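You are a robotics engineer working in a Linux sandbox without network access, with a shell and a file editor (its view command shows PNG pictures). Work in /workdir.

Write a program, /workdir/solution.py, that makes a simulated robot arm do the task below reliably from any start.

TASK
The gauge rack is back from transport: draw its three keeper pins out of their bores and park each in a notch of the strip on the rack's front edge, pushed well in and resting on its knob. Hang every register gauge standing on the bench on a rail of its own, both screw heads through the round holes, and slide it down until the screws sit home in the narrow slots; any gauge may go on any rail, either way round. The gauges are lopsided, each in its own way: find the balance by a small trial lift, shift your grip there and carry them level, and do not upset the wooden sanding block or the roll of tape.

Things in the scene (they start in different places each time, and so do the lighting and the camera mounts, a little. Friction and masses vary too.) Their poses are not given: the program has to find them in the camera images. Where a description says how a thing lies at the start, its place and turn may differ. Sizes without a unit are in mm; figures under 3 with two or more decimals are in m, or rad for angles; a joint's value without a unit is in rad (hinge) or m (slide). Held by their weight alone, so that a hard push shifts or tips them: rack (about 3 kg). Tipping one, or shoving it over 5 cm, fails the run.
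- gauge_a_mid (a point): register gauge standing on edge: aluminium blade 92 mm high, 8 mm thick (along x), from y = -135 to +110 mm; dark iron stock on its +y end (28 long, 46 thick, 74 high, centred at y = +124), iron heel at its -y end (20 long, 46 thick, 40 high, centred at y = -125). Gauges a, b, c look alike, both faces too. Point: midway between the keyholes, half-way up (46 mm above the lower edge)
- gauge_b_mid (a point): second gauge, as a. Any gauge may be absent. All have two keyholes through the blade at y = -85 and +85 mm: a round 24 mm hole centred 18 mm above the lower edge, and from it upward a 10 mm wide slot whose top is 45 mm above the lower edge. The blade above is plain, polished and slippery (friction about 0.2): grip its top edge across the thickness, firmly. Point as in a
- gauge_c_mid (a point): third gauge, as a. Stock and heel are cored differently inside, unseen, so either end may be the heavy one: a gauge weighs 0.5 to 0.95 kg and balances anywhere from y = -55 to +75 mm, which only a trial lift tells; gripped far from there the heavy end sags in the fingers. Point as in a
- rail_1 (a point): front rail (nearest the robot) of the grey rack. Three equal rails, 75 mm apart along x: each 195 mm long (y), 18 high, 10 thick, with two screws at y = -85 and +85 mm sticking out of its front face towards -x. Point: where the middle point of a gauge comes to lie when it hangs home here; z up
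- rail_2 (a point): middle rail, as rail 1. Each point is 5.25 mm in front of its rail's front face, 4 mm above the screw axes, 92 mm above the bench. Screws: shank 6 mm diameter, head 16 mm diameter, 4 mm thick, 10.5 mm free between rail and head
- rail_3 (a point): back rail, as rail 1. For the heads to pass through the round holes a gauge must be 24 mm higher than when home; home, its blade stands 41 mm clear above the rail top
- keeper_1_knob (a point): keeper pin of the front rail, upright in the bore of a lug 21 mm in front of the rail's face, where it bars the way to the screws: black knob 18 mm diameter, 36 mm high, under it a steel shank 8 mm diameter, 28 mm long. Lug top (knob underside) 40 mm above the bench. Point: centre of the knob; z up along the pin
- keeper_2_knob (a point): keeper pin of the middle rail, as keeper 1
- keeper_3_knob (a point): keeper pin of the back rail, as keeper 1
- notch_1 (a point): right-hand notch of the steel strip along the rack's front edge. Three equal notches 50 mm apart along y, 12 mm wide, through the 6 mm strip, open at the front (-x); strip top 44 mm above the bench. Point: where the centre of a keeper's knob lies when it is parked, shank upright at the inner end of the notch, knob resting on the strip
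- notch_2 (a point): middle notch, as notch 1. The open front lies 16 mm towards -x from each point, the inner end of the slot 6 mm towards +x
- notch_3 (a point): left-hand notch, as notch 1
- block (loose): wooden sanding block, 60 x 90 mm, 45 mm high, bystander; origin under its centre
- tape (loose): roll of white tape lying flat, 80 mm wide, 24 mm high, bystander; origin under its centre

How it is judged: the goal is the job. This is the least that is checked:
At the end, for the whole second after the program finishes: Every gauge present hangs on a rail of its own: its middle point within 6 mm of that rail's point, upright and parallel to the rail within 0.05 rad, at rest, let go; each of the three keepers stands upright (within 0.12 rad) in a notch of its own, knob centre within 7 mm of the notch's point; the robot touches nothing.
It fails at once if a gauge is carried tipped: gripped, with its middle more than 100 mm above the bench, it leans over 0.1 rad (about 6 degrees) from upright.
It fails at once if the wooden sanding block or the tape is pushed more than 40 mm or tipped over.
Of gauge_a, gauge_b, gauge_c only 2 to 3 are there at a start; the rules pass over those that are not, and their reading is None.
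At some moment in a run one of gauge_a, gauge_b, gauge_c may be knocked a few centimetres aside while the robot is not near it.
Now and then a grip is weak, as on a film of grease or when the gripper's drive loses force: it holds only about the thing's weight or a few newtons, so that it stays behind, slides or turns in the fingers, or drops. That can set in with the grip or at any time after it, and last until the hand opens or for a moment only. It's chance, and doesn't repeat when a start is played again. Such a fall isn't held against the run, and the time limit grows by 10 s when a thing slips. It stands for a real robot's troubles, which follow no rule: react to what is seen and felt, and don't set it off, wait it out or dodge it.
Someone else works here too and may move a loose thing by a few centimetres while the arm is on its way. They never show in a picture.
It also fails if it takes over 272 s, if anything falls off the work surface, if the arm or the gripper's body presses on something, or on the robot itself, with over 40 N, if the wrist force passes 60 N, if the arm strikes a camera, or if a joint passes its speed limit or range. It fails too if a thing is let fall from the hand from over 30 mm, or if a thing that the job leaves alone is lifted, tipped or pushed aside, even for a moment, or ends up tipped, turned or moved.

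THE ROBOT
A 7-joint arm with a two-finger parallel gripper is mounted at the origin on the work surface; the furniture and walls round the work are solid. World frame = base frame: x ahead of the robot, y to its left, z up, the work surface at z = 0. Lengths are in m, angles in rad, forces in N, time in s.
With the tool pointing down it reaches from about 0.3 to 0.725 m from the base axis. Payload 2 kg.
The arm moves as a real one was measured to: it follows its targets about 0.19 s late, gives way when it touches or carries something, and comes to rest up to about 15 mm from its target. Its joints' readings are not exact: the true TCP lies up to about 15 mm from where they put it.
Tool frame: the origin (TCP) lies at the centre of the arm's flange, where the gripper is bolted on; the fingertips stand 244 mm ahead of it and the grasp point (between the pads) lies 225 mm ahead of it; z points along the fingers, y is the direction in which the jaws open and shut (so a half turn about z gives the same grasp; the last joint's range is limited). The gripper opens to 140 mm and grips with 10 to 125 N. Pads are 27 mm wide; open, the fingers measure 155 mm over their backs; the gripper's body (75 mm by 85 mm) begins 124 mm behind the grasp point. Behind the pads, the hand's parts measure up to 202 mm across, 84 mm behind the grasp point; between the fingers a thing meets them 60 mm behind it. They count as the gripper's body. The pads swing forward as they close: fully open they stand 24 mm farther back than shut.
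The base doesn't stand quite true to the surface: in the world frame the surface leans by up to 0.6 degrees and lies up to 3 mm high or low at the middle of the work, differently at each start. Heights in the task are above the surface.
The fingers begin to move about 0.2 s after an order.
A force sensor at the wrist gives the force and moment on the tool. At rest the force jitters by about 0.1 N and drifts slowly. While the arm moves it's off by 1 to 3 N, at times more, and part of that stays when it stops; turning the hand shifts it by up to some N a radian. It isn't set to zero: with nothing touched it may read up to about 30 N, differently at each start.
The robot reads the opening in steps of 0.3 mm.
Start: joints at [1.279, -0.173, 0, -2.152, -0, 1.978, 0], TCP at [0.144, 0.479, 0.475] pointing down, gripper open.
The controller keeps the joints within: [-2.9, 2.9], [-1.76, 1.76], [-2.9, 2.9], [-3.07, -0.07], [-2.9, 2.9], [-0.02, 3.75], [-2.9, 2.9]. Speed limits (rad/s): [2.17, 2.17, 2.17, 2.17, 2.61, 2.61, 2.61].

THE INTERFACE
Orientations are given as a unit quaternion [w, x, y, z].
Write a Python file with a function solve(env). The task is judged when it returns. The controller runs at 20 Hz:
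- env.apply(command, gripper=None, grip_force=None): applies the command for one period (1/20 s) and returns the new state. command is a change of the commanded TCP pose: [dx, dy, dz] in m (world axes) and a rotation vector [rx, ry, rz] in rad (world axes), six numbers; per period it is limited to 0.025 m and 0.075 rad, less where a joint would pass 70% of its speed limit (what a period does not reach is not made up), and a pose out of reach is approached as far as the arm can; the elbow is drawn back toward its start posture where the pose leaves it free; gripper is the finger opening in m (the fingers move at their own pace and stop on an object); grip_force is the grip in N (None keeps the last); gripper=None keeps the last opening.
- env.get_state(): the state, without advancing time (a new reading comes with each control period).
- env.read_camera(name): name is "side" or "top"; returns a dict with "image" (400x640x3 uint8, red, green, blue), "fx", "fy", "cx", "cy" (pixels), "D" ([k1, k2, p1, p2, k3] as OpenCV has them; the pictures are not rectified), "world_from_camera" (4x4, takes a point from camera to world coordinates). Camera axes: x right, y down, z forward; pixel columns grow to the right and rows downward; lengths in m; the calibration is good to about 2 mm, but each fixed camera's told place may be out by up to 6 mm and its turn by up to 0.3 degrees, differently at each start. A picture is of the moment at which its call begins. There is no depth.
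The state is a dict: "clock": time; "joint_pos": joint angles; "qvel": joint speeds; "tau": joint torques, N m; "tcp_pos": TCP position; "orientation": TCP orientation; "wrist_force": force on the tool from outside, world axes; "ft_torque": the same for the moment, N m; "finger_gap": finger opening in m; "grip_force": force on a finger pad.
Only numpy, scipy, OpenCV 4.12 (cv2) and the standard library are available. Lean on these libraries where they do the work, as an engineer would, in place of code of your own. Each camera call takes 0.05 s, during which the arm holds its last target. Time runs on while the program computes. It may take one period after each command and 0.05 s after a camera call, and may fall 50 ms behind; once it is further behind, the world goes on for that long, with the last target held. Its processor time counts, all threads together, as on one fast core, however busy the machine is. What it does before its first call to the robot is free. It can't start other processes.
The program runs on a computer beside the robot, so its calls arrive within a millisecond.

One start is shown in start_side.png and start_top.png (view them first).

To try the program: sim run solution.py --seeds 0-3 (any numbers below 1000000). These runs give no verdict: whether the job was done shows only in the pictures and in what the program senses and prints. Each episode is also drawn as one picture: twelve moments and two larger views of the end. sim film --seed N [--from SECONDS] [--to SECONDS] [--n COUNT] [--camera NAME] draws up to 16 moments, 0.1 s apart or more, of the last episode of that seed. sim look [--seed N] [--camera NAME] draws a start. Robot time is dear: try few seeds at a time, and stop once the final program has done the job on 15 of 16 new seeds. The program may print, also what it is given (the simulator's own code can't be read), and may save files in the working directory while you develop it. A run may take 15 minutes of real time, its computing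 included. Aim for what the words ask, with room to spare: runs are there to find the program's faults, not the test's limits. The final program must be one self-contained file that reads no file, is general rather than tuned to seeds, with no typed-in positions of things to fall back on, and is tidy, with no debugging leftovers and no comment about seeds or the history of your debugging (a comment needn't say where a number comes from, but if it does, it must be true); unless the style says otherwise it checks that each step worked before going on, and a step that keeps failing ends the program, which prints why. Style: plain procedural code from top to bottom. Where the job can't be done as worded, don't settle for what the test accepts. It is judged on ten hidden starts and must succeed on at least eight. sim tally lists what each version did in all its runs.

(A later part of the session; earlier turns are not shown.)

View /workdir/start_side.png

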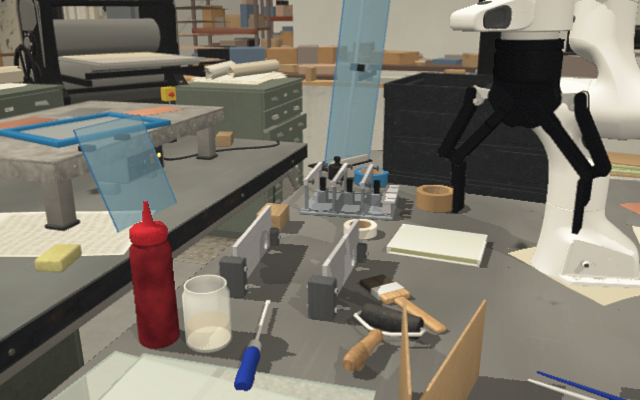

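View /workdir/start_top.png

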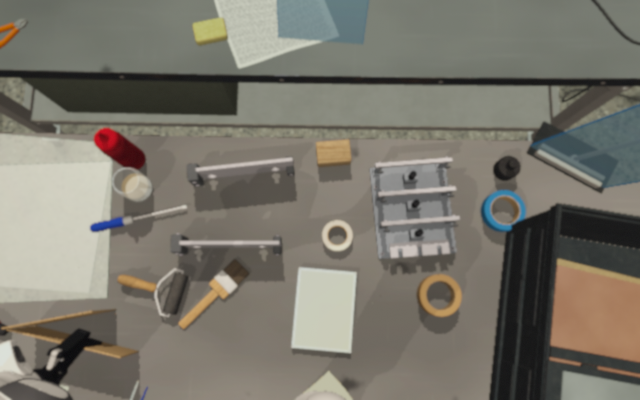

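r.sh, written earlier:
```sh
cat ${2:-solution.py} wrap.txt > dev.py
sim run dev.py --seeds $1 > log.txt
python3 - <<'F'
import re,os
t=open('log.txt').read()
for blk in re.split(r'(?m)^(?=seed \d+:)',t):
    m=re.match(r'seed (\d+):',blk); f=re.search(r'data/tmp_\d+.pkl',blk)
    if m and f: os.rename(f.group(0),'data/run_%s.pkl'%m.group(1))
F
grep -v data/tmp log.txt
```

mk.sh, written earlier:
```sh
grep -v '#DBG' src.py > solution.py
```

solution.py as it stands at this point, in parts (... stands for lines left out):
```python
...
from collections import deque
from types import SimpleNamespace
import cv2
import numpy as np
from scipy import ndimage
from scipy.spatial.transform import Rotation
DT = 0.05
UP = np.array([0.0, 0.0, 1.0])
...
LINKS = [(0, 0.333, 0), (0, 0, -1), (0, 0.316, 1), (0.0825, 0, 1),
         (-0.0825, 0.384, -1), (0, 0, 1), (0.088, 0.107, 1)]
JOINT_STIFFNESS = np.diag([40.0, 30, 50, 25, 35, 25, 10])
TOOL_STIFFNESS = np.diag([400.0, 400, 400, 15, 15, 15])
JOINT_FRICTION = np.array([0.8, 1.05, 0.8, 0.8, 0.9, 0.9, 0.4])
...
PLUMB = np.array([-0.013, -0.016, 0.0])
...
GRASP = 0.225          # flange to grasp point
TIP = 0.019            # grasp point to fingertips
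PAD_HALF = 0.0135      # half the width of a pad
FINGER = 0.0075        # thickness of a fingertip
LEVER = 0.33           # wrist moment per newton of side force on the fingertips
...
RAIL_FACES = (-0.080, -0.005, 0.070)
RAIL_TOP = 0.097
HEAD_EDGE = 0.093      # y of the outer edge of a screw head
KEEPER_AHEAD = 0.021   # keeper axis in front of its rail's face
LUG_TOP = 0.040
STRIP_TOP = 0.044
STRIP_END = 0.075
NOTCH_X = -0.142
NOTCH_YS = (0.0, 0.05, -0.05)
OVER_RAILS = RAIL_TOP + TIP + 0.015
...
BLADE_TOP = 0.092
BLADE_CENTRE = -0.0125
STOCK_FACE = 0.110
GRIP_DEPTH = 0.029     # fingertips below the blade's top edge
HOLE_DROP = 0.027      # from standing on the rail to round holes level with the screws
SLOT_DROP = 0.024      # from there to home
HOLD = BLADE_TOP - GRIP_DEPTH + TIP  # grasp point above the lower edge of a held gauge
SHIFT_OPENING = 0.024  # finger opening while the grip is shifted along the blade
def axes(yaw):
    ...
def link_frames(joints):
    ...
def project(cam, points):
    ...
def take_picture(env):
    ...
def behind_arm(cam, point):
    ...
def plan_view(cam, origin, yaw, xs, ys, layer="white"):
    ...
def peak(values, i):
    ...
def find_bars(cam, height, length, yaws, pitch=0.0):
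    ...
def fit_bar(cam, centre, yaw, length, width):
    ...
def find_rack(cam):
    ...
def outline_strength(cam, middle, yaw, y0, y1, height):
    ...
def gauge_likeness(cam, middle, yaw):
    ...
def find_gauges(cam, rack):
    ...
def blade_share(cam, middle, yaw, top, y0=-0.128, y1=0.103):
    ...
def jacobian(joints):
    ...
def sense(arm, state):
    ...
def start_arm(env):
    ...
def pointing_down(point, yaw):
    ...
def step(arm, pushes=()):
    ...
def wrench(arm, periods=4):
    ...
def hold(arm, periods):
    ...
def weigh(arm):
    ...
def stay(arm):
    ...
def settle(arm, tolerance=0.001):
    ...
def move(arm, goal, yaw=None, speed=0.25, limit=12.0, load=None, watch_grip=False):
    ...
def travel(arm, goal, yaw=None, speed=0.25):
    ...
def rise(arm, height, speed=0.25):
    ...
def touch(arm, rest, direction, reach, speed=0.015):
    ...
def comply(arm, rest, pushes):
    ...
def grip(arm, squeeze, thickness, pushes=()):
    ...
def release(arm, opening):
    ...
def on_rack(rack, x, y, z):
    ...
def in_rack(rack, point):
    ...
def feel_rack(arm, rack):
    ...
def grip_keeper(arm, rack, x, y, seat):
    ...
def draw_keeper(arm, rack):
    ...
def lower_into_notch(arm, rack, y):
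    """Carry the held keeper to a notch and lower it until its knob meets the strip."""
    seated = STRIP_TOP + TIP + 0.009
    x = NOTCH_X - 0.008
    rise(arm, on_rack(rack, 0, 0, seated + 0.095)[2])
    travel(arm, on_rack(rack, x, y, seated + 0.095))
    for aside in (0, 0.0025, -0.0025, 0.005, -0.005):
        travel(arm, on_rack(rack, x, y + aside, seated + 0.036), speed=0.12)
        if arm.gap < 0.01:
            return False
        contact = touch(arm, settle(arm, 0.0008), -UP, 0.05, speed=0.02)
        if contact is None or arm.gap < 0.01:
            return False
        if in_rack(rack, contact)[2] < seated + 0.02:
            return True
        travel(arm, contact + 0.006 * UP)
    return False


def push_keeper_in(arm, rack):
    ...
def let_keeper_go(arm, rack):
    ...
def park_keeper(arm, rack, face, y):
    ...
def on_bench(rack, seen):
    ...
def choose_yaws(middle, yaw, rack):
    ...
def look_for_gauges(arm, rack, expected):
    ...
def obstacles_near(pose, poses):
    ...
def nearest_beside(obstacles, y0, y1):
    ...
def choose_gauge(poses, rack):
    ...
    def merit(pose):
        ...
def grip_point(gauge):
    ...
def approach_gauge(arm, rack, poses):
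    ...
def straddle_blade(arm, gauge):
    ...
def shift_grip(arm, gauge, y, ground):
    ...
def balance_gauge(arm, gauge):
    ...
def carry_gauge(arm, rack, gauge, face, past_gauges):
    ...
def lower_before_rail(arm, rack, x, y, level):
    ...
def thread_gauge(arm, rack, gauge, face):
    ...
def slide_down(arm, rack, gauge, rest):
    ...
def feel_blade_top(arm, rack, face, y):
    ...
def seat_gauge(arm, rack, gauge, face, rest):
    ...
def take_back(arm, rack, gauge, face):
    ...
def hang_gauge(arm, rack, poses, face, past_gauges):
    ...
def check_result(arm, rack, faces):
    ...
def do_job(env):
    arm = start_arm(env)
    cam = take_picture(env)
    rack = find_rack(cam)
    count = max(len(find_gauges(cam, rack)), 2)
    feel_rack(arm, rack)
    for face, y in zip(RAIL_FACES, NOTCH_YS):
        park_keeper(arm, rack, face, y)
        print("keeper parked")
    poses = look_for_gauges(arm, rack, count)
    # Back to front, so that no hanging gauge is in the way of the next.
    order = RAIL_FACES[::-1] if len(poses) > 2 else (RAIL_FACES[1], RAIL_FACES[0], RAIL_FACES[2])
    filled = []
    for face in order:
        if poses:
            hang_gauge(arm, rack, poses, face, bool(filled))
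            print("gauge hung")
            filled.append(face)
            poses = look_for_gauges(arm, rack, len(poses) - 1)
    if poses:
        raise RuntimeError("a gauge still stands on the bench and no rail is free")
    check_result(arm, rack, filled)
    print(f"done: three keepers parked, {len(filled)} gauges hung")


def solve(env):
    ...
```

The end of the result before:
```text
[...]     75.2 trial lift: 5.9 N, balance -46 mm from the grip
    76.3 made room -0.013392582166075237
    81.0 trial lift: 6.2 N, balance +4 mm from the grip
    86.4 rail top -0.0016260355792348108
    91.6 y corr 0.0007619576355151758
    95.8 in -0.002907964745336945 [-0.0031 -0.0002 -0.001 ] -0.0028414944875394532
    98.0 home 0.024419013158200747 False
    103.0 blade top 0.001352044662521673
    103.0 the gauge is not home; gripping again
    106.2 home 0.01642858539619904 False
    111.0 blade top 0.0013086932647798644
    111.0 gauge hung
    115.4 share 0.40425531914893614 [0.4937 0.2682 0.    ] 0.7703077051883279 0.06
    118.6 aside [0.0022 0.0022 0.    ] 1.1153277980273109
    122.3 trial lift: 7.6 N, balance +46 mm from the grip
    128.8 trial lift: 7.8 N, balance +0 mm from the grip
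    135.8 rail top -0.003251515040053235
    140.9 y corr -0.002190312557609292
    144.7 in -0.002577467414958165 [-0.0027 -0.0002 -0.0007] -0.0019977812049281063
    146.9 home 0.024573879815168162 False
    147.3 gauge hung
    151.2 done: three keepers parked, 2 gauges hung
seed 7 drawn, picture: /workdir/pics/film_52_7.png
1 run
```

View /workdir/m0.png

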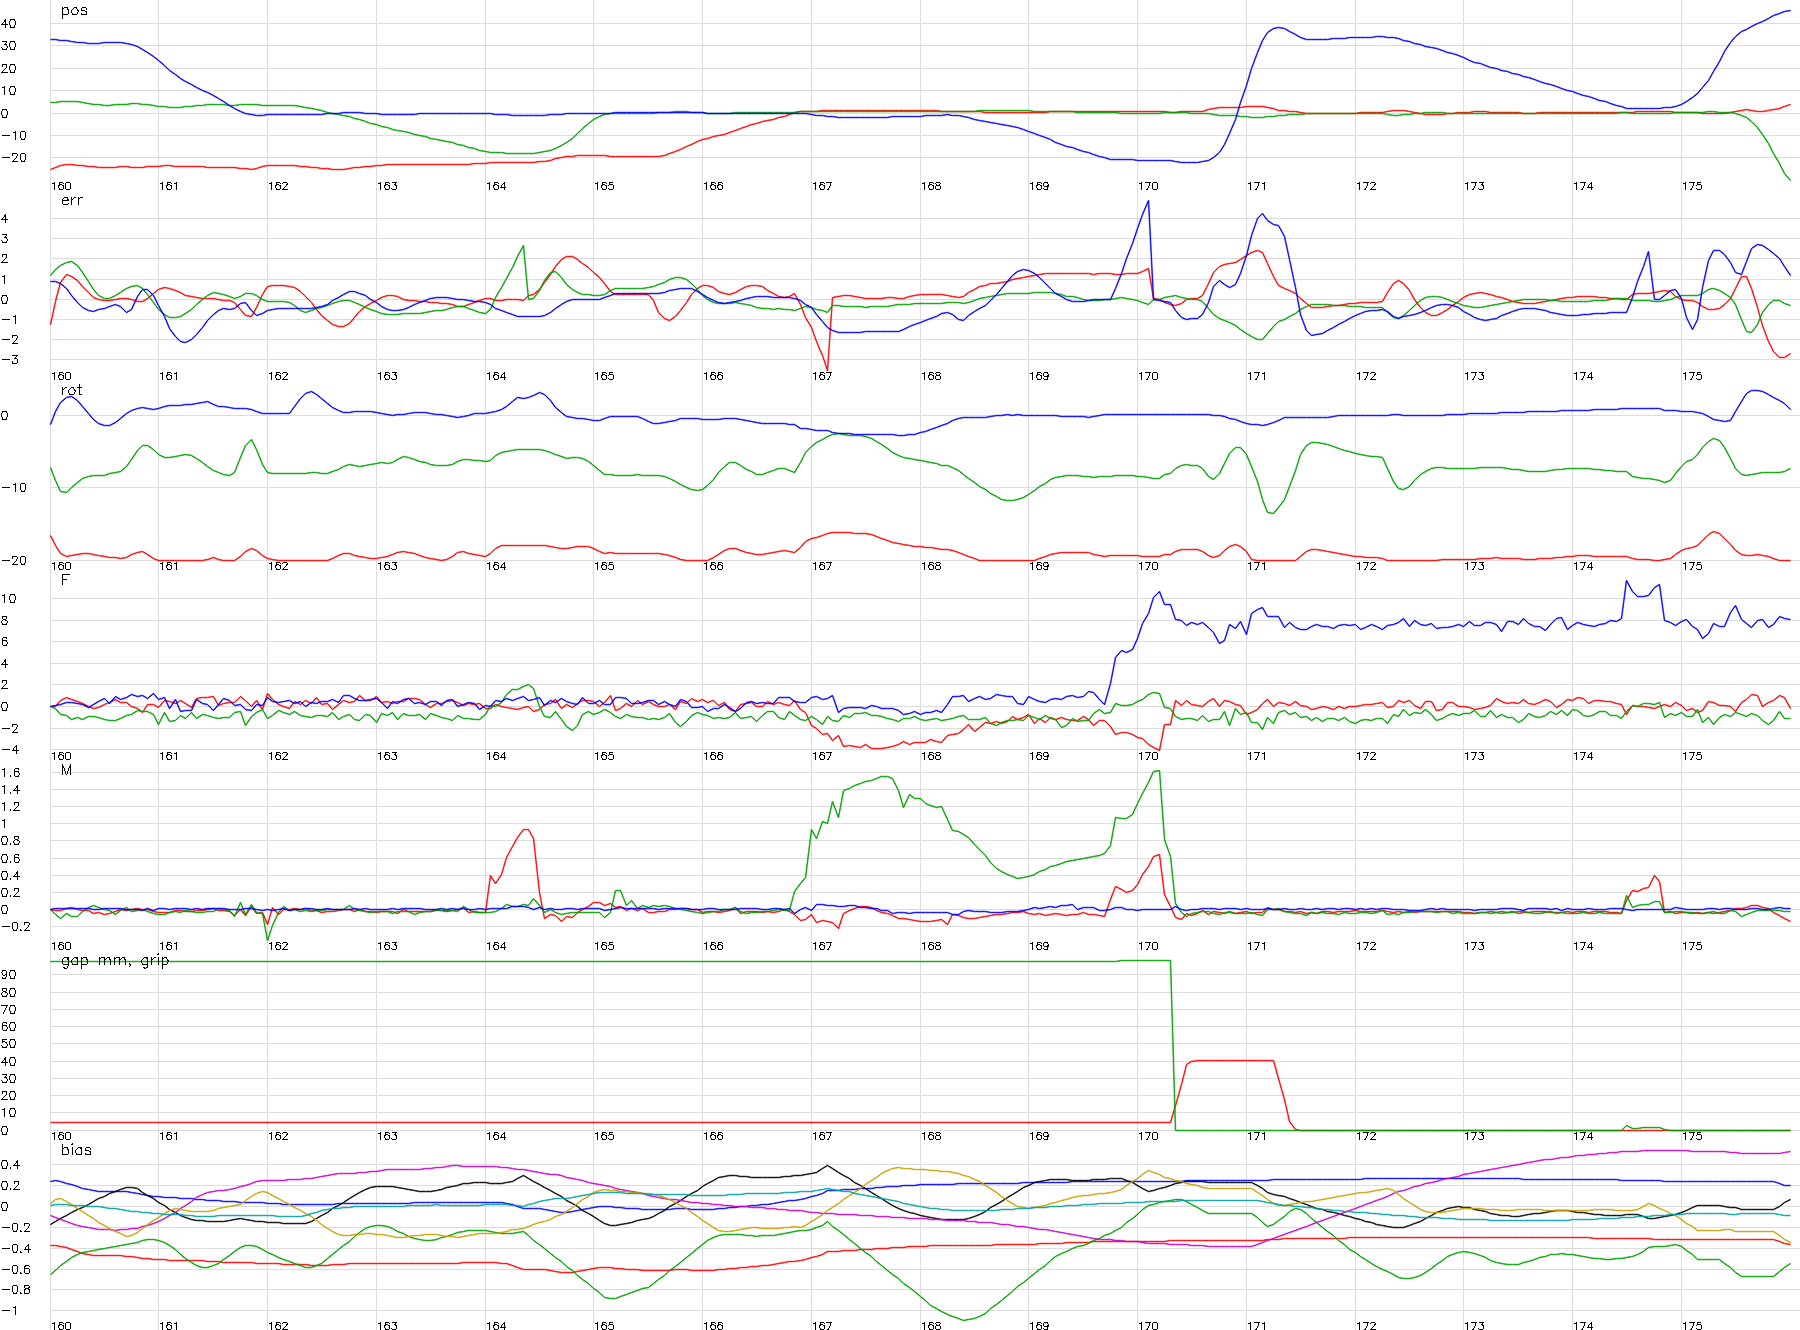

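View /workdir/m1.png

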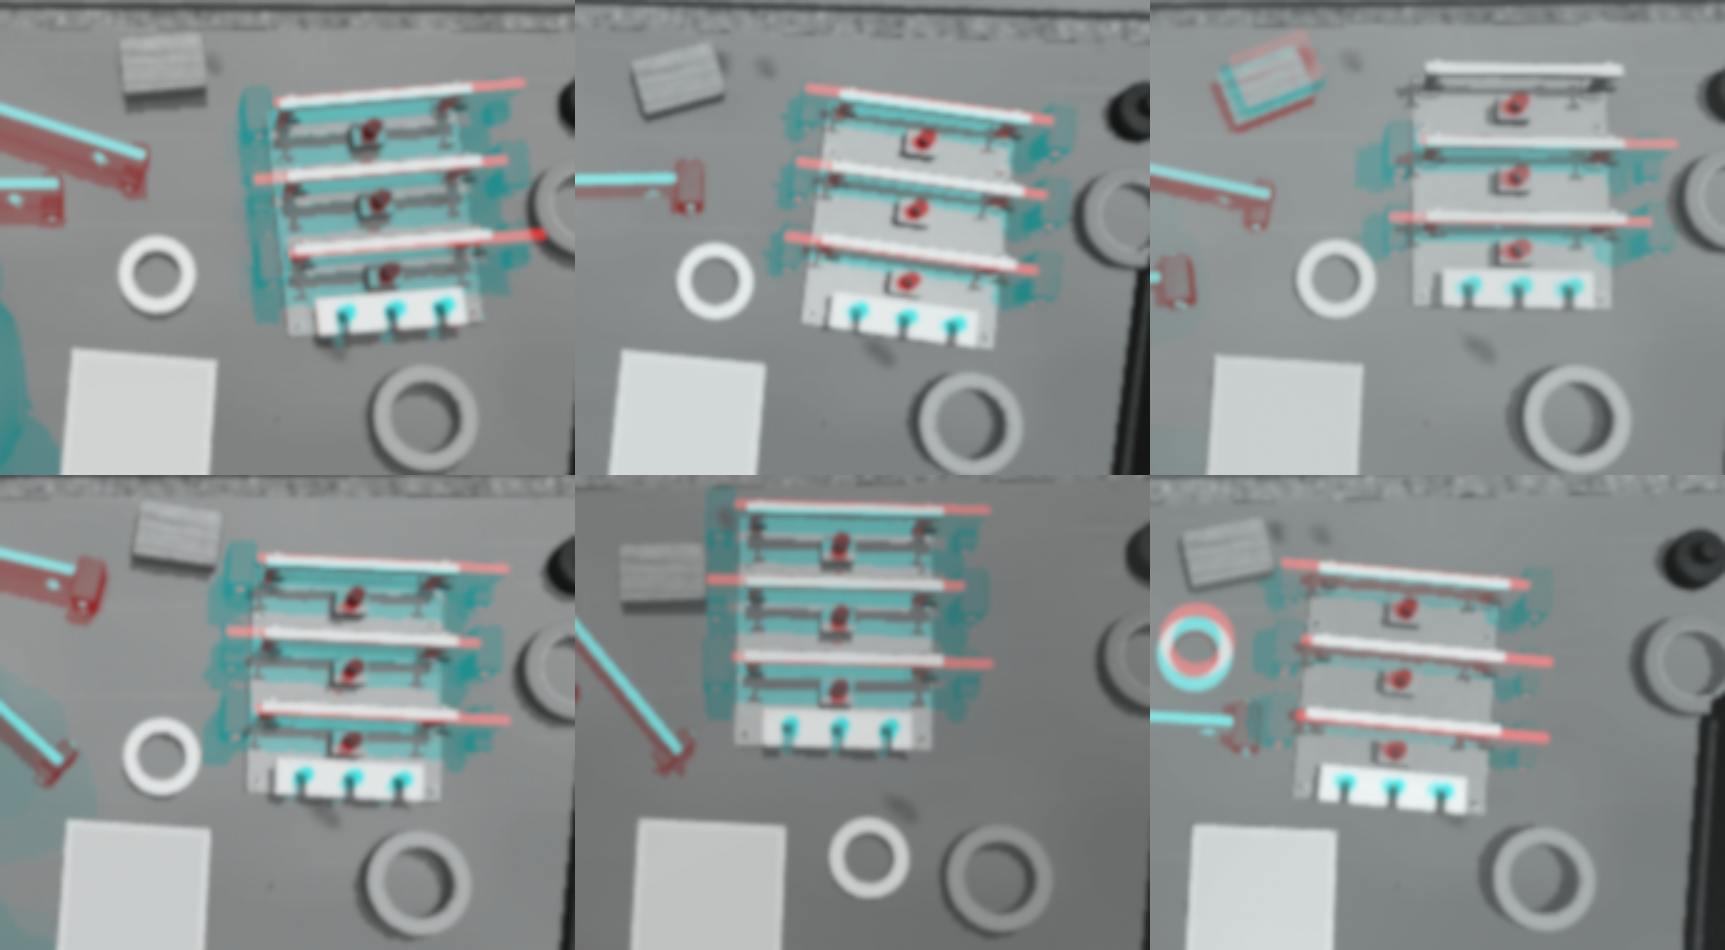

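```bash
cd /workdir; python3 - <<'E'
import pickle,cv2,numpy as np
ims=[]
for s in (15,10):
    log,pics=pickle.load(open(f'data/run_{s}.pkl','rb'))
    P=[pics[k][2]['image'][120:310,200:430].astype(int)[...,1] for k in (0,1,-2)]
    print(pics[1][1]['clock'])
    ims.append(np.hstack([cv2.resize(np.dstack([a,a,b]).astype(np.uint8),None,fx=2.5,fy=2.5) for a,b in ((P[0],P[1]),(P[1],P[2]))]))
cv2.imwrite('m1.png',np.vstack(ims))
E
```

View /workdir/m1.png

```bash
cd /workdir; bash mk.sh; sed -n '1,60p;215,470p' solution.py; awk 'length>120' solution.py
```

```text
58.3917
58.3167
```

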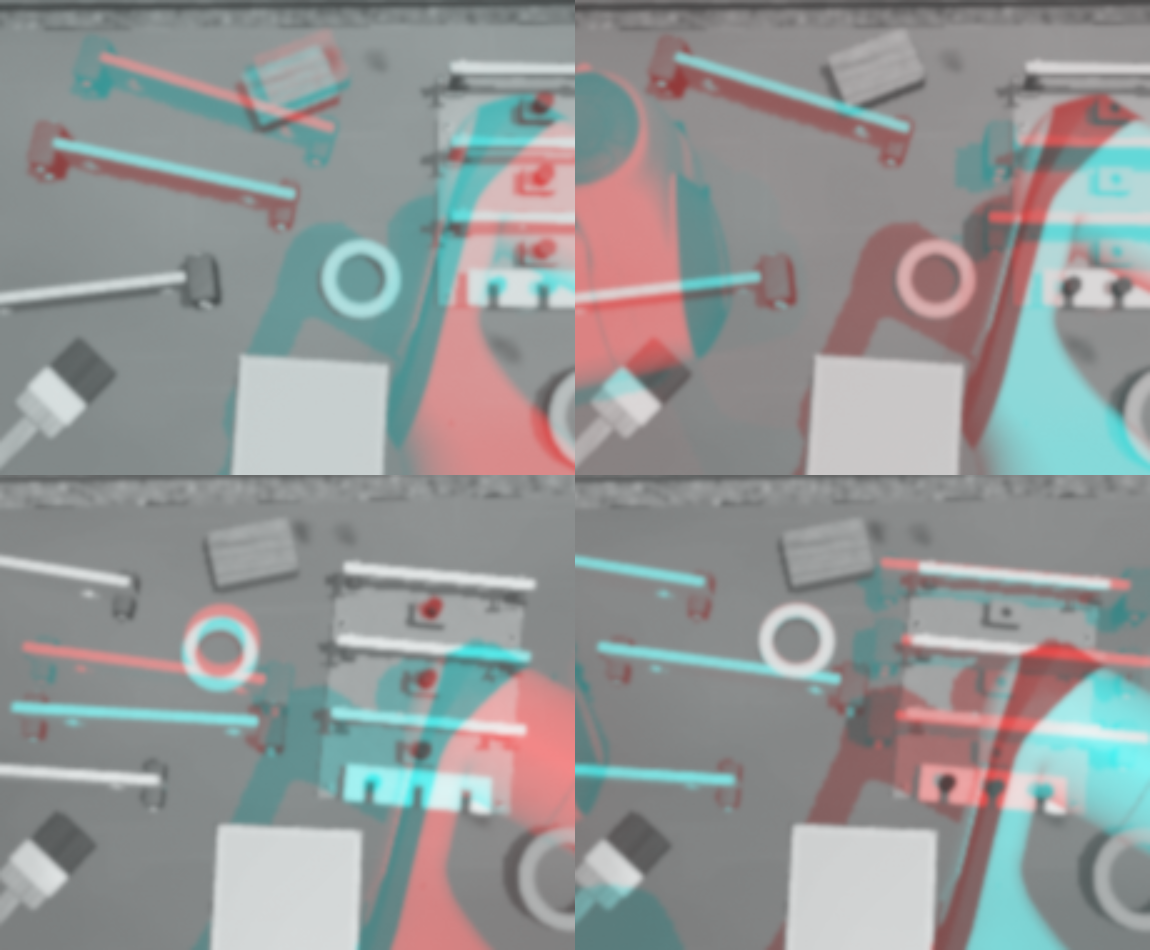

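```text
"""Park the three keeper pins, then balance each register gauge and hang it on a rail.

The top camera finds things to about a centimetre; the last millimetres come from touch.
Lengths are in m. Positions of the hand are those of its grasp point, as the joints read it.
"""
from collections import deque
from types import SimpleNamespace

import cv2
import numpy as np
from scipy import ndimage
from scipy.spatial.transform import Rotation

DT = 0.05
UP = np.array([0.0, 0.0, 1.0])

# Arm: link table (a, d, twist in quarter turns), and its measured stiffness and joint friction.
LINKS = [(0, 0.333, 0), (0, 0, -1), (0, 0.316, 1), (0.0825, 0, 1),
         (-0.0825, 0.384, -1), (0, 0, 1), (0.088, 0.107, 1)]
JOINT_STIFFNESS = np.diag([40.0, 30, 50, 25, 35, 25, 10])
TOOL_STIFFNESS = np.diag([400.0, 400, 400, 15, 15, 15])
JOINT_FRICTION = np.array([0.8, 1.05, 0.8, 0.8, 0.9, 0.9, 0.4])
# Turn of the hand (rad; about the outward and the leftward axis) that makes it truly plumb.
PLUMB = np.array([-0.013, -0.016, 0.0])

# Hand.
GRASP = 0.225          # flange to grasp point
TIP = 0.019            # grasp point to fingertips
PAD_HALF = 0.0135      # half the width of a pad
FINGER = 0.0075        # thickness of a fingertip
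LEVER = 0.33           # wrist moment per newton of side force on the fingertips

# Rack frame: origin under the centre of the middle rail, x to the back, y along the rails.
RAIL_FACES = (-0.080, -0.005, 0.070)
RAIL_TOP = 0.097
HEAD_EDGE = 0.093      # y of the outer edge of a screw head
KEEPER_AHEAD = 0.021   # keeper axis in front of its rail's face
LUG_TOP = 0.040
STRIP_TOP = 0.044
STRIP_END = 0.075
NOTCH_X = -0.142
NOTCH_YS = (0.0, 0.05, -0.05)
OVER_RAILS = RAIL_TOP + TIP + 0.015

# Gauge frame: origin midway between the keyholes, y towards the stock.
BLADE_TOP = 0.092
BLADE_CENTRE = -0.0125
STOCK_FACE = 0.110
GRIP_DEPTH = 0.029     # fingertips below the blade's top edge
HOLE_DROP = 0.027      # from standing on the rail to round holes level with the screws
SLOT_DROP = 0.024      # from there to home
HOLD = BLADE_TOP - GRIP_DEPTH + TIP  # grasp point above the lower edge of a held gauge
SHIFT_OPENING = 0.024  # finger opening while the grip is shifted along the blade


# ---------------------------------------------------------------- seeing

def axes(yaw):
    """Horizontal x and y axes of a frame turned by yaw."""
    return np.array([np.cos(yaw), np.sin(yaw), 0.0]), np.array([-np.sin(yaw), np.cos(yaw), 0.0])
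    return gauges


def blade_share(cam, middle, yaw, top, y0=-0.128, y1=0.103):
    """The share of a blade's top edge, between y0 and y1, that shows at this pose."""
    left, centre, right = plan_view(cam, middle + top * UP, yaw, np.array([-0.008, 0, 0.008]), np.linspace(y0, y1, 47))
    return np.mean(centre > 1.15 * np.maximum(left, right) + 5)


# ---------------------------------------------------------------- moving and feeling

def jacobian(joints):
    """Jacobian of the flange in world axes."""
    frames = link_frames(joints)
    origins, spins = frames[:, :3, 3], frames[:, :3, 2]
    return np.vstack([np.cross(spins, origins[-1] - origins).T, spins.T])


def sense(arm, state):
    arm.state = state
    arm.turn = Rotation.from_quat(state["orientation"], scalar_first=True)
    arm.pos = state["tcp_pos"] + arm.turn.apply(GRASP * UP)
    arm.gap = state["finger_gap"]
    arm.weak = arm.weak or (arm.holding and state["grip_force"] < 0.55 * arm.squeeze)
    arm.wrenches.append(np.r_[state["wrist_force"], state["ft_torque"]])


def start_arm(env):
    arm = SimpleNamespace(env=env, wrenches=deque(maxlen=20), load=0.0, opening=None, squeeze=None,
                          holding=False, weak=False, drift=np.zeros(7), bias=np.zeros(7), joint_error=np.zeros(7))
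    sense(arm, env.get_state())
    arm.sent_pos, arm.sent_turn = arm.state["tcp_pos"].copy(), arm.turn
    heading = arm.turn.apply([1, 0, 0])
    arm.goal, arm.yaw = arm.pos.copy(), np.arctan2(heading[1], heading[0])
    arm.start = arm.goal, arm.yaw
    arm.path = deque([np.r_[arm.goal, arm.yaw]] * 6, maxlen=6)
    return arm


def pointing_down(point, yaw):
    """The orientation to ask for so that the hand, at this point, points straight down."""
    bearing = Rotation.from_euler("z", np.arctan2(point[1], point[0]))
    return Rotation.from_rotvec(bearing.apply(PLUMB)) * Rotation.from_euler("xz", [np.pi, yaw])


def step(arm, pushes=()):
    """One period of steering the downward hand to arm.goal and arm.yaw.

    The arm is soft and its joints stick, so the command leads the goal by what it takes to
    overcome friction, a learnt bias, arm.load and the pushes, given as (axis, force).
    """
    arm.path.append(np.r_[arm.goal, arm.yaw])
    due = (arm.path[0] + arm.path[1]) / 2
    speed = (arm.path[-1] - arm.path[-2]) / DT
    due_turn, goal_turn = pointing_down(due, due[3]), pointing_down(arm.goal, arm.yaw)
    error = np.r_[due[:3] - due_turn.apply(GRASP * UP) - arm.state["tcp_pos"],
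                  (due_turn * arm.turn.inv()).as_rotvec()]
    jac = jacobian(arm.state["joint_pos"])
    inverse = np.linalg.pinv(jac)
    arm.drift += 0.15 * (arm.state["qvel"] - inverse @ jac @ arm.state["qvel"] - arm.drift)
    joint_error = inverse @ error
    if np.linalg.norm(arm.path[-1] - arm.path[0]) < 0.015:
        free = error.copy()
        for axis, _ in pushes:
            free[:3] -= axis * (axis @ (due[:3] - arm.pos))
        arm.bias += 0.8 * DT * JOINT_FRICTION * np.clip(inverse @ free / 0.003, -1, 1)
        arm.bias = np.clip(arm.bias, -3 * JOINT_FRICTION, 3 * JOINT_FRICTION)
    wish = (2 * joint_error - arm.joint_error) / 0.001 + 250 * inverse @ np.r_[speed[:3], 0, 0, speed[3]]
    arm.joint_error = joint_error
    # A joint that the elbow's drift keeps turning does not stick.
    torque = arm.bias + 0.8 * JOINT_FRICTION * np.tanh(wish) / (1 + (arm.drift / 0.008) ** 2)
    exerted = sum((axis * force for axis, force in pushes), arm.load * UP)
    stiffness = TOOL_STIFFNESS + inverse.T @ JOINT_STIFFNESS @ inverse
    lead = np.linalg.solve(stiffness, inverse.T @ torque + np.r_[exerted, np.cross(exerted, GRASP * UP)]) + 0.5 * error
    command = np.r_[arm.goal - goal_turn.apply(GRASP * UP) + lead[:3] - arm.sent_pos,
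                    (Rotation.from_rotvec(lead[3:]) * goal_turn * arm.sent_turn.inv()).as_rotvec()]
    # Staying inside the controller's limits keeps the sum of the commands equal to its target.
    command /= max(1.0, np.linalg.norm(command[:3]) / 0.024, np.linalg.norm(command[3:]) / 0.072,
                   np.abs(inverse @ command).max() / 0.065)
    arm.sent_pos = arm.sent_pos + command[:3]
    arm.sent_turn = Rotation.from_rotvec(command[3:]) * arm.sent_turn
    sense(arm, arm.env.apply(command, arm.opening, arm.squeeze))


def wrench(arm, periods=4):
    """Mean of the latest wrist readings: force, then moment."""
    return np.mean(list(arm.wrenches)[-periods:], axis=0)


def hold(arm, periods):
    for _ in range(periods):
        step(arm)


def weigh(arm):
    """The wrist reading with the command frozen and the arm at rest."""
    for _ in range(10):
        sense(arm, arm.env.apply(np.zeros(6), arm.opening, arm.squeeze))
    return wrench(arm, 7)


def stay(arm):
    """Take the place where the hand is now as its goal."""
    arm.goal = arm.pos.copy()
    arm.path.extend([np.r_[arm.goal, arm.yaw]] * 6)


def settle(arm, tolerance=0.001):
    """Wait for the hand to reach its goal; returns the wrist reading there."""
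    hold(arm, 4)
    close = 0
    for _ in range(25):
        step(arm)
        close = close + 1 if np.linalg.norm(arm.goal - arm.pos) < tolerance else 0
        if close >= 4:
            break
    return wrench(arm)


def move(arm, goal, yaw=None, speed=0.25, limit=12.0, load=None, watch_grip=False):
    """Go along a straight line.

    Stops and returns False if the wrist force changes by over limit or a watched grip weakens.
    """
    start = np.r_[arm.goal, arm.yaw, arm.load]
    way = np.r_[goal, arm.yaw if yaw is None else yaw, arm.load if load is None else load] - start
    distance = np.linalg.norm(way[:3])
    duration = max(1.5 * distance / speed, np.sqrt(6 * distance), 1.5 * abs(way[3]) / 0.9, 0.2)
    rest = wrench(arm)
    for u in np.linspace(0, 1, int(duration / DT) + 2)[1:]:
        now = start + way * u * u * (3 - 2 * u)
        arm.goal, arm.yaw, arm.load = now[:3], now[3], now[4]
        step(arm)
        if watch_grip and arm.weak:
            hold(arm, 8)  # come to rest without a jerk
            return False
        # Turning the hand shifts the sensor's zero.
        if np.linalg.norm((wrench(arm, 2) - rest)[:3]) > limit + 4.0 * abs(arm.yaw - start[3]):
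            stay(arm)
            return False
    return True


def travel(arm, goal, yaw=None, speed=0.25):
    """A move on which nothing should be met."""
    if not move(arm, goal, yaw, speed, limit=25.0):
        raise RuntimeError(f"the hand met an obstacle at {arm.pos.round(3)}")


def rise(arm, height, speed=0.25):
    travel(arm, np.r_[arm.goal[:2], height], speed=speed)


def touch(arm, rest, direction, reach, speed=0.015):
    """Advance until something stops the hand; returns where the hand is then, or None.

    A contact is a push against the direction, relative to the reading rest, under which the
    hand stands still although its goal lies ahead.
    """
    end = arm.goal @ direction + reach
    blocked = spare = 0
    while spare < 8:
        if arm.goal @ direction >= end:
            spare += 1
        elif not blocked:
            arm.goal = arm.goal + direction * speed * DT
        before = arm.pos
        step(arm)
        stalled = (arm.pos - before) @ direction < 0.5 * speed * DT
        behind = (arm.goal - arm.pos) @ direction > 0.0015
        pushed = (rest - wrench(arm, 1))[:3] @ direction > (1.0 if blocked else 1.8)
        blocked = blocked + 1 if stalled and behind and pushed else 0
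        if blocked == 4:
            arm.goal = arm.goal + direction * ((arm.pos - arm.goal) @ direction)
            arm.path.extend([np.r_[arm.goal, arm.yaw]] * 6)
            return arm.pos.copy()
    return None


def comply(arm, rest, pushes):
    """One period of easing the goal so that the hand pushes along each axis with the given force."""
    felt = (wrench(arm, 2) - rest)[:3]
    for axis, force in pushes:
        arm.goal = arm.goal + axis * np.clip(0.0025 * (force + felt @ axis), -0.015, 0.015) * DT
    step(arm, pushes)


def grip(arm, squeeze, thickness, pushes=()):
    """Close the fingers; True if they hold something about that thick (squeezed pads read less)."""
    rest = wrench(arm)
    arm.opening, arm.squeeze = 0.0, squeeze
    for _ in range(16 if pushes else 10):
        comply(arm, rest, pushes)
    arm.holding, arm.weak = thickness - 0.006 < arm.gap < thickness + 0.003, False
    return arm.holding


def release(arm, opening):
    arm.opening, arm.load, arm.holding, arm.weak = opening, 0.0, False, False
    for _ in range(30):
        step(arm)
        if arm.gap > opening - 0.002:
            return
    raise RuntimeError("the fingers do not open")


# ---------------------------------------------------------------- the rack and its keepers

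def on_rack(rack, x, y, z):
    """A point of the rack frame as the arm reads it."""
    ex, ey = axes(rack.yaw)
    return rack.seen + rack.offset + x * ex + y * ey + z * UP


def in_rack(rack, point):
    """The inverse of on_rack."""
    return np.array([*axes(rack.yaw), UP]) @ (point - rack.seen - rack.offset)


def feel_rack(arm, rack):
    """Touch the strip's top, the front rail and the strip's end to tie the arm to the camera."""
    ex, ey = axes(rack.yaw)
    y, beside = -0.038, -STRIP_END - FINGER - 0.024
    probes = [(-UP, 2, STRIP_TOP + TIP, [(NOTCH_X, y, STRIP_TOP + TIP + 0.022)]),
              (ex, 0, RAIL_FACES[0] - PAD_HALF, [(RAIL_FACES[0] - PAD_HALF - 0.025, y, 0.085 + TIP)]),
              (ey, 1, -STRIP_END - FINGER, [(NOTCH_X, beside, 0.06 + TIP), (NOTCH_X, beside, 0.038 + TIP)])]
    arm.opening, arm.squeeze = 0.0, 40.0
    travel(arm, on_rack(rack, NOTCH_X, y, 0.2), rack.yaw, speed=0.4)
    for direction, index, expected, way in probes:
        for point in way:
            travel(arm, on_rack(rack, *point), speed=0.15)
        contact = touch(arm, settle(arm, 0.002), direction, 0.05)
        if contact is None:
            raise RuntimeError("the rack is not where the camera showed it")
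        rack.offset = rack.offset + (ex, ey, UP)[index] * (in_rack(rack, contact)[index] - expected)
        travel(arm, contact - 0.006 * direction)
    rise(arm, on_rack(rack, 0, 0, OVER_RAILS)[2])
    print(f"rack felt {np.round(rack.offset * 1000, 1)} mm from where it was seen")


def grip_keeper(arm, rack, x, y, seat):
    """Come down round a knob that rests at height seat, and grip it; True if it is held."""
    arm.opening = 0.04
    x -= 0.003  # keeps the pads away from the rail
    travel(arm, on_rack(rack, x, y, OVER_RAILS), rack.yaw)
    settle(arm, 0.002)
    if not move(arm, on_rack(rack, x, y, seat + TIP + 0.009), speed=0.08, limit=7.0):
        return False
    settle(arm)
    return grip(arm, 60.0, 0.018, [(axes(rack.yaw)[1], 0.0)])


def draw_keeper(arm, rack):
    """Pull the held keeper out of its bore, giving way sideways; True if it came with a firm grip."""
    rest, start = wrench(arm), arm.pos[2]
    for _ in range(60):
```

```bash
cd /workdir; python3 - <<'E'
s=open('src.py').read()
def rep(a,b):
    global s
    assert s.count(a)==1,(s.count(a),a)
    s=s.replace(a,b)
rep("and its measured stiffness and joint friction.","approximate stiffness, and joint friction in N m.")
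rep("that makes it truly plumb.","that offsets the joints' usual misreading.")
rep("    return blade_x" if False else '''lower it until its knob meets the strip."""''','''lower it until its knob meets the strip; False if it is lost."""''')
rep('''        if contact is None or arm.gap < 0.01:
            return False
''','''        if arm.gap < 0.01:
            return False
        if contact is None:
            break
''')
rep('''        travel(arm, contact + 0.006 * UP)
    return False
''','''        travel(arm, contact + 0.006 * UP)
    raise RuntimeError("a keeper does not find its notch")
''')
rep('''    wish = (2''','''    # The way each joint is about to be turned: by its error, a period ahead, and by the goal's motion.
    wish = (2''')
rep("# ---------------------------------------------------------------- seeing","# ---------------------------------------------------------------- geometry and seeing")
open('src.py','w').write(s)
E
bash mk.sh; awk 'length>120' solution.py; python3 -m py_compile solution.py; sim run solution.py --seeds 100-107 | tee v1.txt | grep -v -E "N, balance|keeper parked$|gauge hung|printed"
```

```text
seed 100: ran (134.87 s, 0.37 s of it while the program computed)
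  peaks (forces smoothed over 0.04 s; joint_speed as a share of its limit): {'wrist_N': 14.95, 'joint_speed': 0.45}; upsets: ['gauge_b knocked at 7.9 s']
    rack felt [5.2 0.9 2.5] mm from where it was seen
    the keeper is not well in; gripping again
    done: three keepers parked, 2 gauges hung
seed 101: ran (128.85 s, 0.3 s of it while the program computed)
  peaks (forces smoothed over 0.04 s; joint_speed as a share of its limit): {'wrist_N': 18.9, 'joint_speed': 0.41}; upsets: ['gauge_b knocked at 29.5 s']
    rack felt [ 1.7 -7.2  0.6] mm from where it was seen
    done: three keepers parked, 2 gauges hung
seed 102: ran (135.44 s, 0.39 s of it while the program computed)
  peaks (forces smoothed over 0.04 s; joint_speed as a share of its limit): {'wrist_N': 17.42, 'joint_speed': 0.43}; upsets: ['gauge_c knocked at 10.5 s', 'gauge_a was moved 26 mm at 59.6 s']
    rack felt [ -1.7 -10.   -0.3] mm from where it was seen
    trial lift: the grip is weak
    no good grip on the gauge; looking again
    done: three keepers parked, 2 gauges hung
seed 103: ran (170.67 s, 0.42 s of it while the program computed)
  peaks (forces smoothed over 0.04 s; joint_speed as a share of its limit): {'wrist_N': 16.83, 'joint_speed': 0.43}; upsets: ['gauge_b knocked at 22.6 s', 'gauge_a was moved 18 mm at 65.1 s']
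    rack felt [  4.3 -19.1  -0.7] mm from where it was seen
    the keeper is not well in; gripping again
    trial lift: the grip is weak
    done: three keepers parked, 3 gauges hung
seed 104: ran (143.22 s, 0.28 s of it while the program computed)
  peaks (forces smoothed over 0.04 s; joint_speed as a share of its limit): {'wrist_N': 16.34, 'joint_speed': 0.5}; upsets: ['gauge_a knocked at 28.1 s']
    rack felt [ 9.7 -9.4  0.9] mm from where it was seen
    the keeper did not come along; gripping again
    done: three keepers parked, 2 gauges hung
seed 105: ran (137.49 s, 0.34 s of it while the program computed)
  peaks (forces smoothed over 0.04 s; joint_speed as a share of its limit): {'wrist_N': 12.28, 'joint_speed': 0.46}; upsets: ['gauge_a knocked at 28.2 s', 'gauge_a was moved 29 mm at 95.0 s']
    rack felt [ -0.3 -16.8   5.7] mm from where it was seen
    done: three keepers parked, 2 gauges hung
seed 106: ran (135.34 s, 0.24 s of it while the program computed)
  peaks (forces smoothed over 0.04 s; joint_speed as a share of its limit): {'wrist_N': 17.77, 'joint_speed': 0.43}; upsets: ['gauge_b knocked at 43.6 s']
    rack felt [ 6.6 -4.6 -0.2] mm from where it was seen
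    the keeper is not well in; gripping again
    done: three keepers parked, 2 gauges hung
seed 107: ran (124.42 s, 0.27 s of it while the program computed)
  peaks (forces smoothed over 0.04 s; joint_speed as a share of its limit): {'wrist_N': 16.38, 'joint_speed': 0.44}; upsets: ['gauge_b knocked at 49.7 s']
    rack felt [ 1.9 -3.3  3.3] mm from where it was seen
    done: three keepers parked, 2 gauges hung
seed 100 drawn, picture: /workdir/pics/film_60_100.png
seed 101 drawn, picture: /workdir/pics/film_60_101.png
seed 102 drawn, picture: /workdir/pics/film_60_102.png
seed 103 drawn, picture: /workdir/pics/film_60_103.png
seed 104 drawn, picture: /workdir/pics/film_60_104.png
seed 105 drawn, picture: /workdir/pics/film_60_105.png
seed 106 drawn, picture: /workdir/pics/film_60_106.png
seed 107 drawn, picture: /workdir/pics/film_60_107.png
8 run
```

```bash
cd /workdir; cat > ends.py <<'E'
import cv2,sys,numpy as np
ims=[]
for f in sys.argv[1:]:
    im=cv2.imread(f); H=im.shape[0]; t=im[H-450:]
    a=cv2.resize(t[130:330,290:530],None,fx=1.8,fy=1.8); b=cv2.resize(t[140:290,820:1040],(528,360)); ims.append(np.hstack([a,b]))
cv2.imwrite('m0.png',np.vstack([np.hstack(ims[i:i+2]) for i in range(0,len(ims),2)]))
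E
python3 ends.py pics/film_60_10?.png; sed 's/^    poses = look_for_gauges(arm, rack, count)/    return/' src.py > t.py; bash r.sh 100,103,106 t.py
```

View /workdir/m0.png

```text
seed 100: ran (64.23 s, 0.18 s of it while the program computed)
  peaks (forces smoothed over 0.04 s; joint_speed as a share of its limit): {'wrist_N': 8.19, 'joint_speed': 0.45}; upsets: ['gauge_b knocked at 7.9 s']
  printed:
    15.9 rack felt [5.2 0.9 2.5] mm from where it was seen
    25.9 notch 0 [ 0.0009 -0.0002 -0.0002] False
    28.6 end [-0.1421 -0.0007  0.0726] True False
    29.5 keeper parked
    33.6 the keeper did not come along; gripping again
    43.6 notch 0 [ 0.0008 -0.0003  0.0006] False
    46.8 end [-0.1386  0.0506  0.0729] True False
    47.7 keeper parked
    59.3 notch 0 [ 0.0013 -0.0001  0.0008] False
    61.9 end [-0.1421 -0.0495  0.0736] True False
    62.8 keeper parked
seed 103: ran (57.09 s, 0.19 s of it while the program computed)
  peaks (forces smoothed over 0.04 s; joint_speed as a share of its limit): {'wrist_N': 8.43, 'joint_speed': 0.43}; upsets: ['gauge_b knocked at 22.6 s']
  printed:
    14.1 rack felt [  4.3 -19.1  -0.7] mm from where it was seen
    23.5 notch 0 [ 0.0007 -0.0003  0.0001] False
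    26.2 end [-0.1412 -0.0005  0.0728] True False
    27.2 keeper parked
    37.1 notch 0 [ 0.0007 -0.0005 -0.0008] False
    39.7 end [-0.1412  0.0503  0.0721] True False
    40.7 keeper parked
    52.1 notch 0 [ 0.0008 -0.0005 -0.0015] False
    54.7 end [-0.1425 -0.0494  0.0713] True False
    55.7 keeper parked
seed 106: ran (62.61 s, 0.21 s of it while the program computed)
  peaks (forces smoothed over 0.04 s; joint_speed as a share of its limit): {'wrist_N': 8.74, 'joint_speed': 0.43}; upsets: ['gauge_b knocked at 43.6 s']
  printed:
    15.9 rack felt [ 6.6 -4.3 -0.2] mm from where it was seen
    25.3 notch 0 [ 0.0011 -0.0005 -0.0001] False
    28.2 end [-0.141  -0.0003  0.0724] True False
    29.1 keeper parked
    39.0 notch 0 [ 0.0012 -0.0002 -0.0006] False
    41.7 end [-0.1407  0.0496  0.0725] True False
    42.6 keeper parked
    46.9 the keeper did not come along; gripping again
    57.6 notch 0 [ 0.001  -0.0004 -0.0015] False
    60.2 end [-0.1422 -0.0495  0.0713] True False
    61.2 keeper parked
seed 100 drawn, picture: /workdir/pics/film_63_100.png
seed 103 drawn, picture: /workdir/pics/film_63_103.png
seed 106 drawn, picture: /workdir/pics/film_63_106.png
3 run
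```

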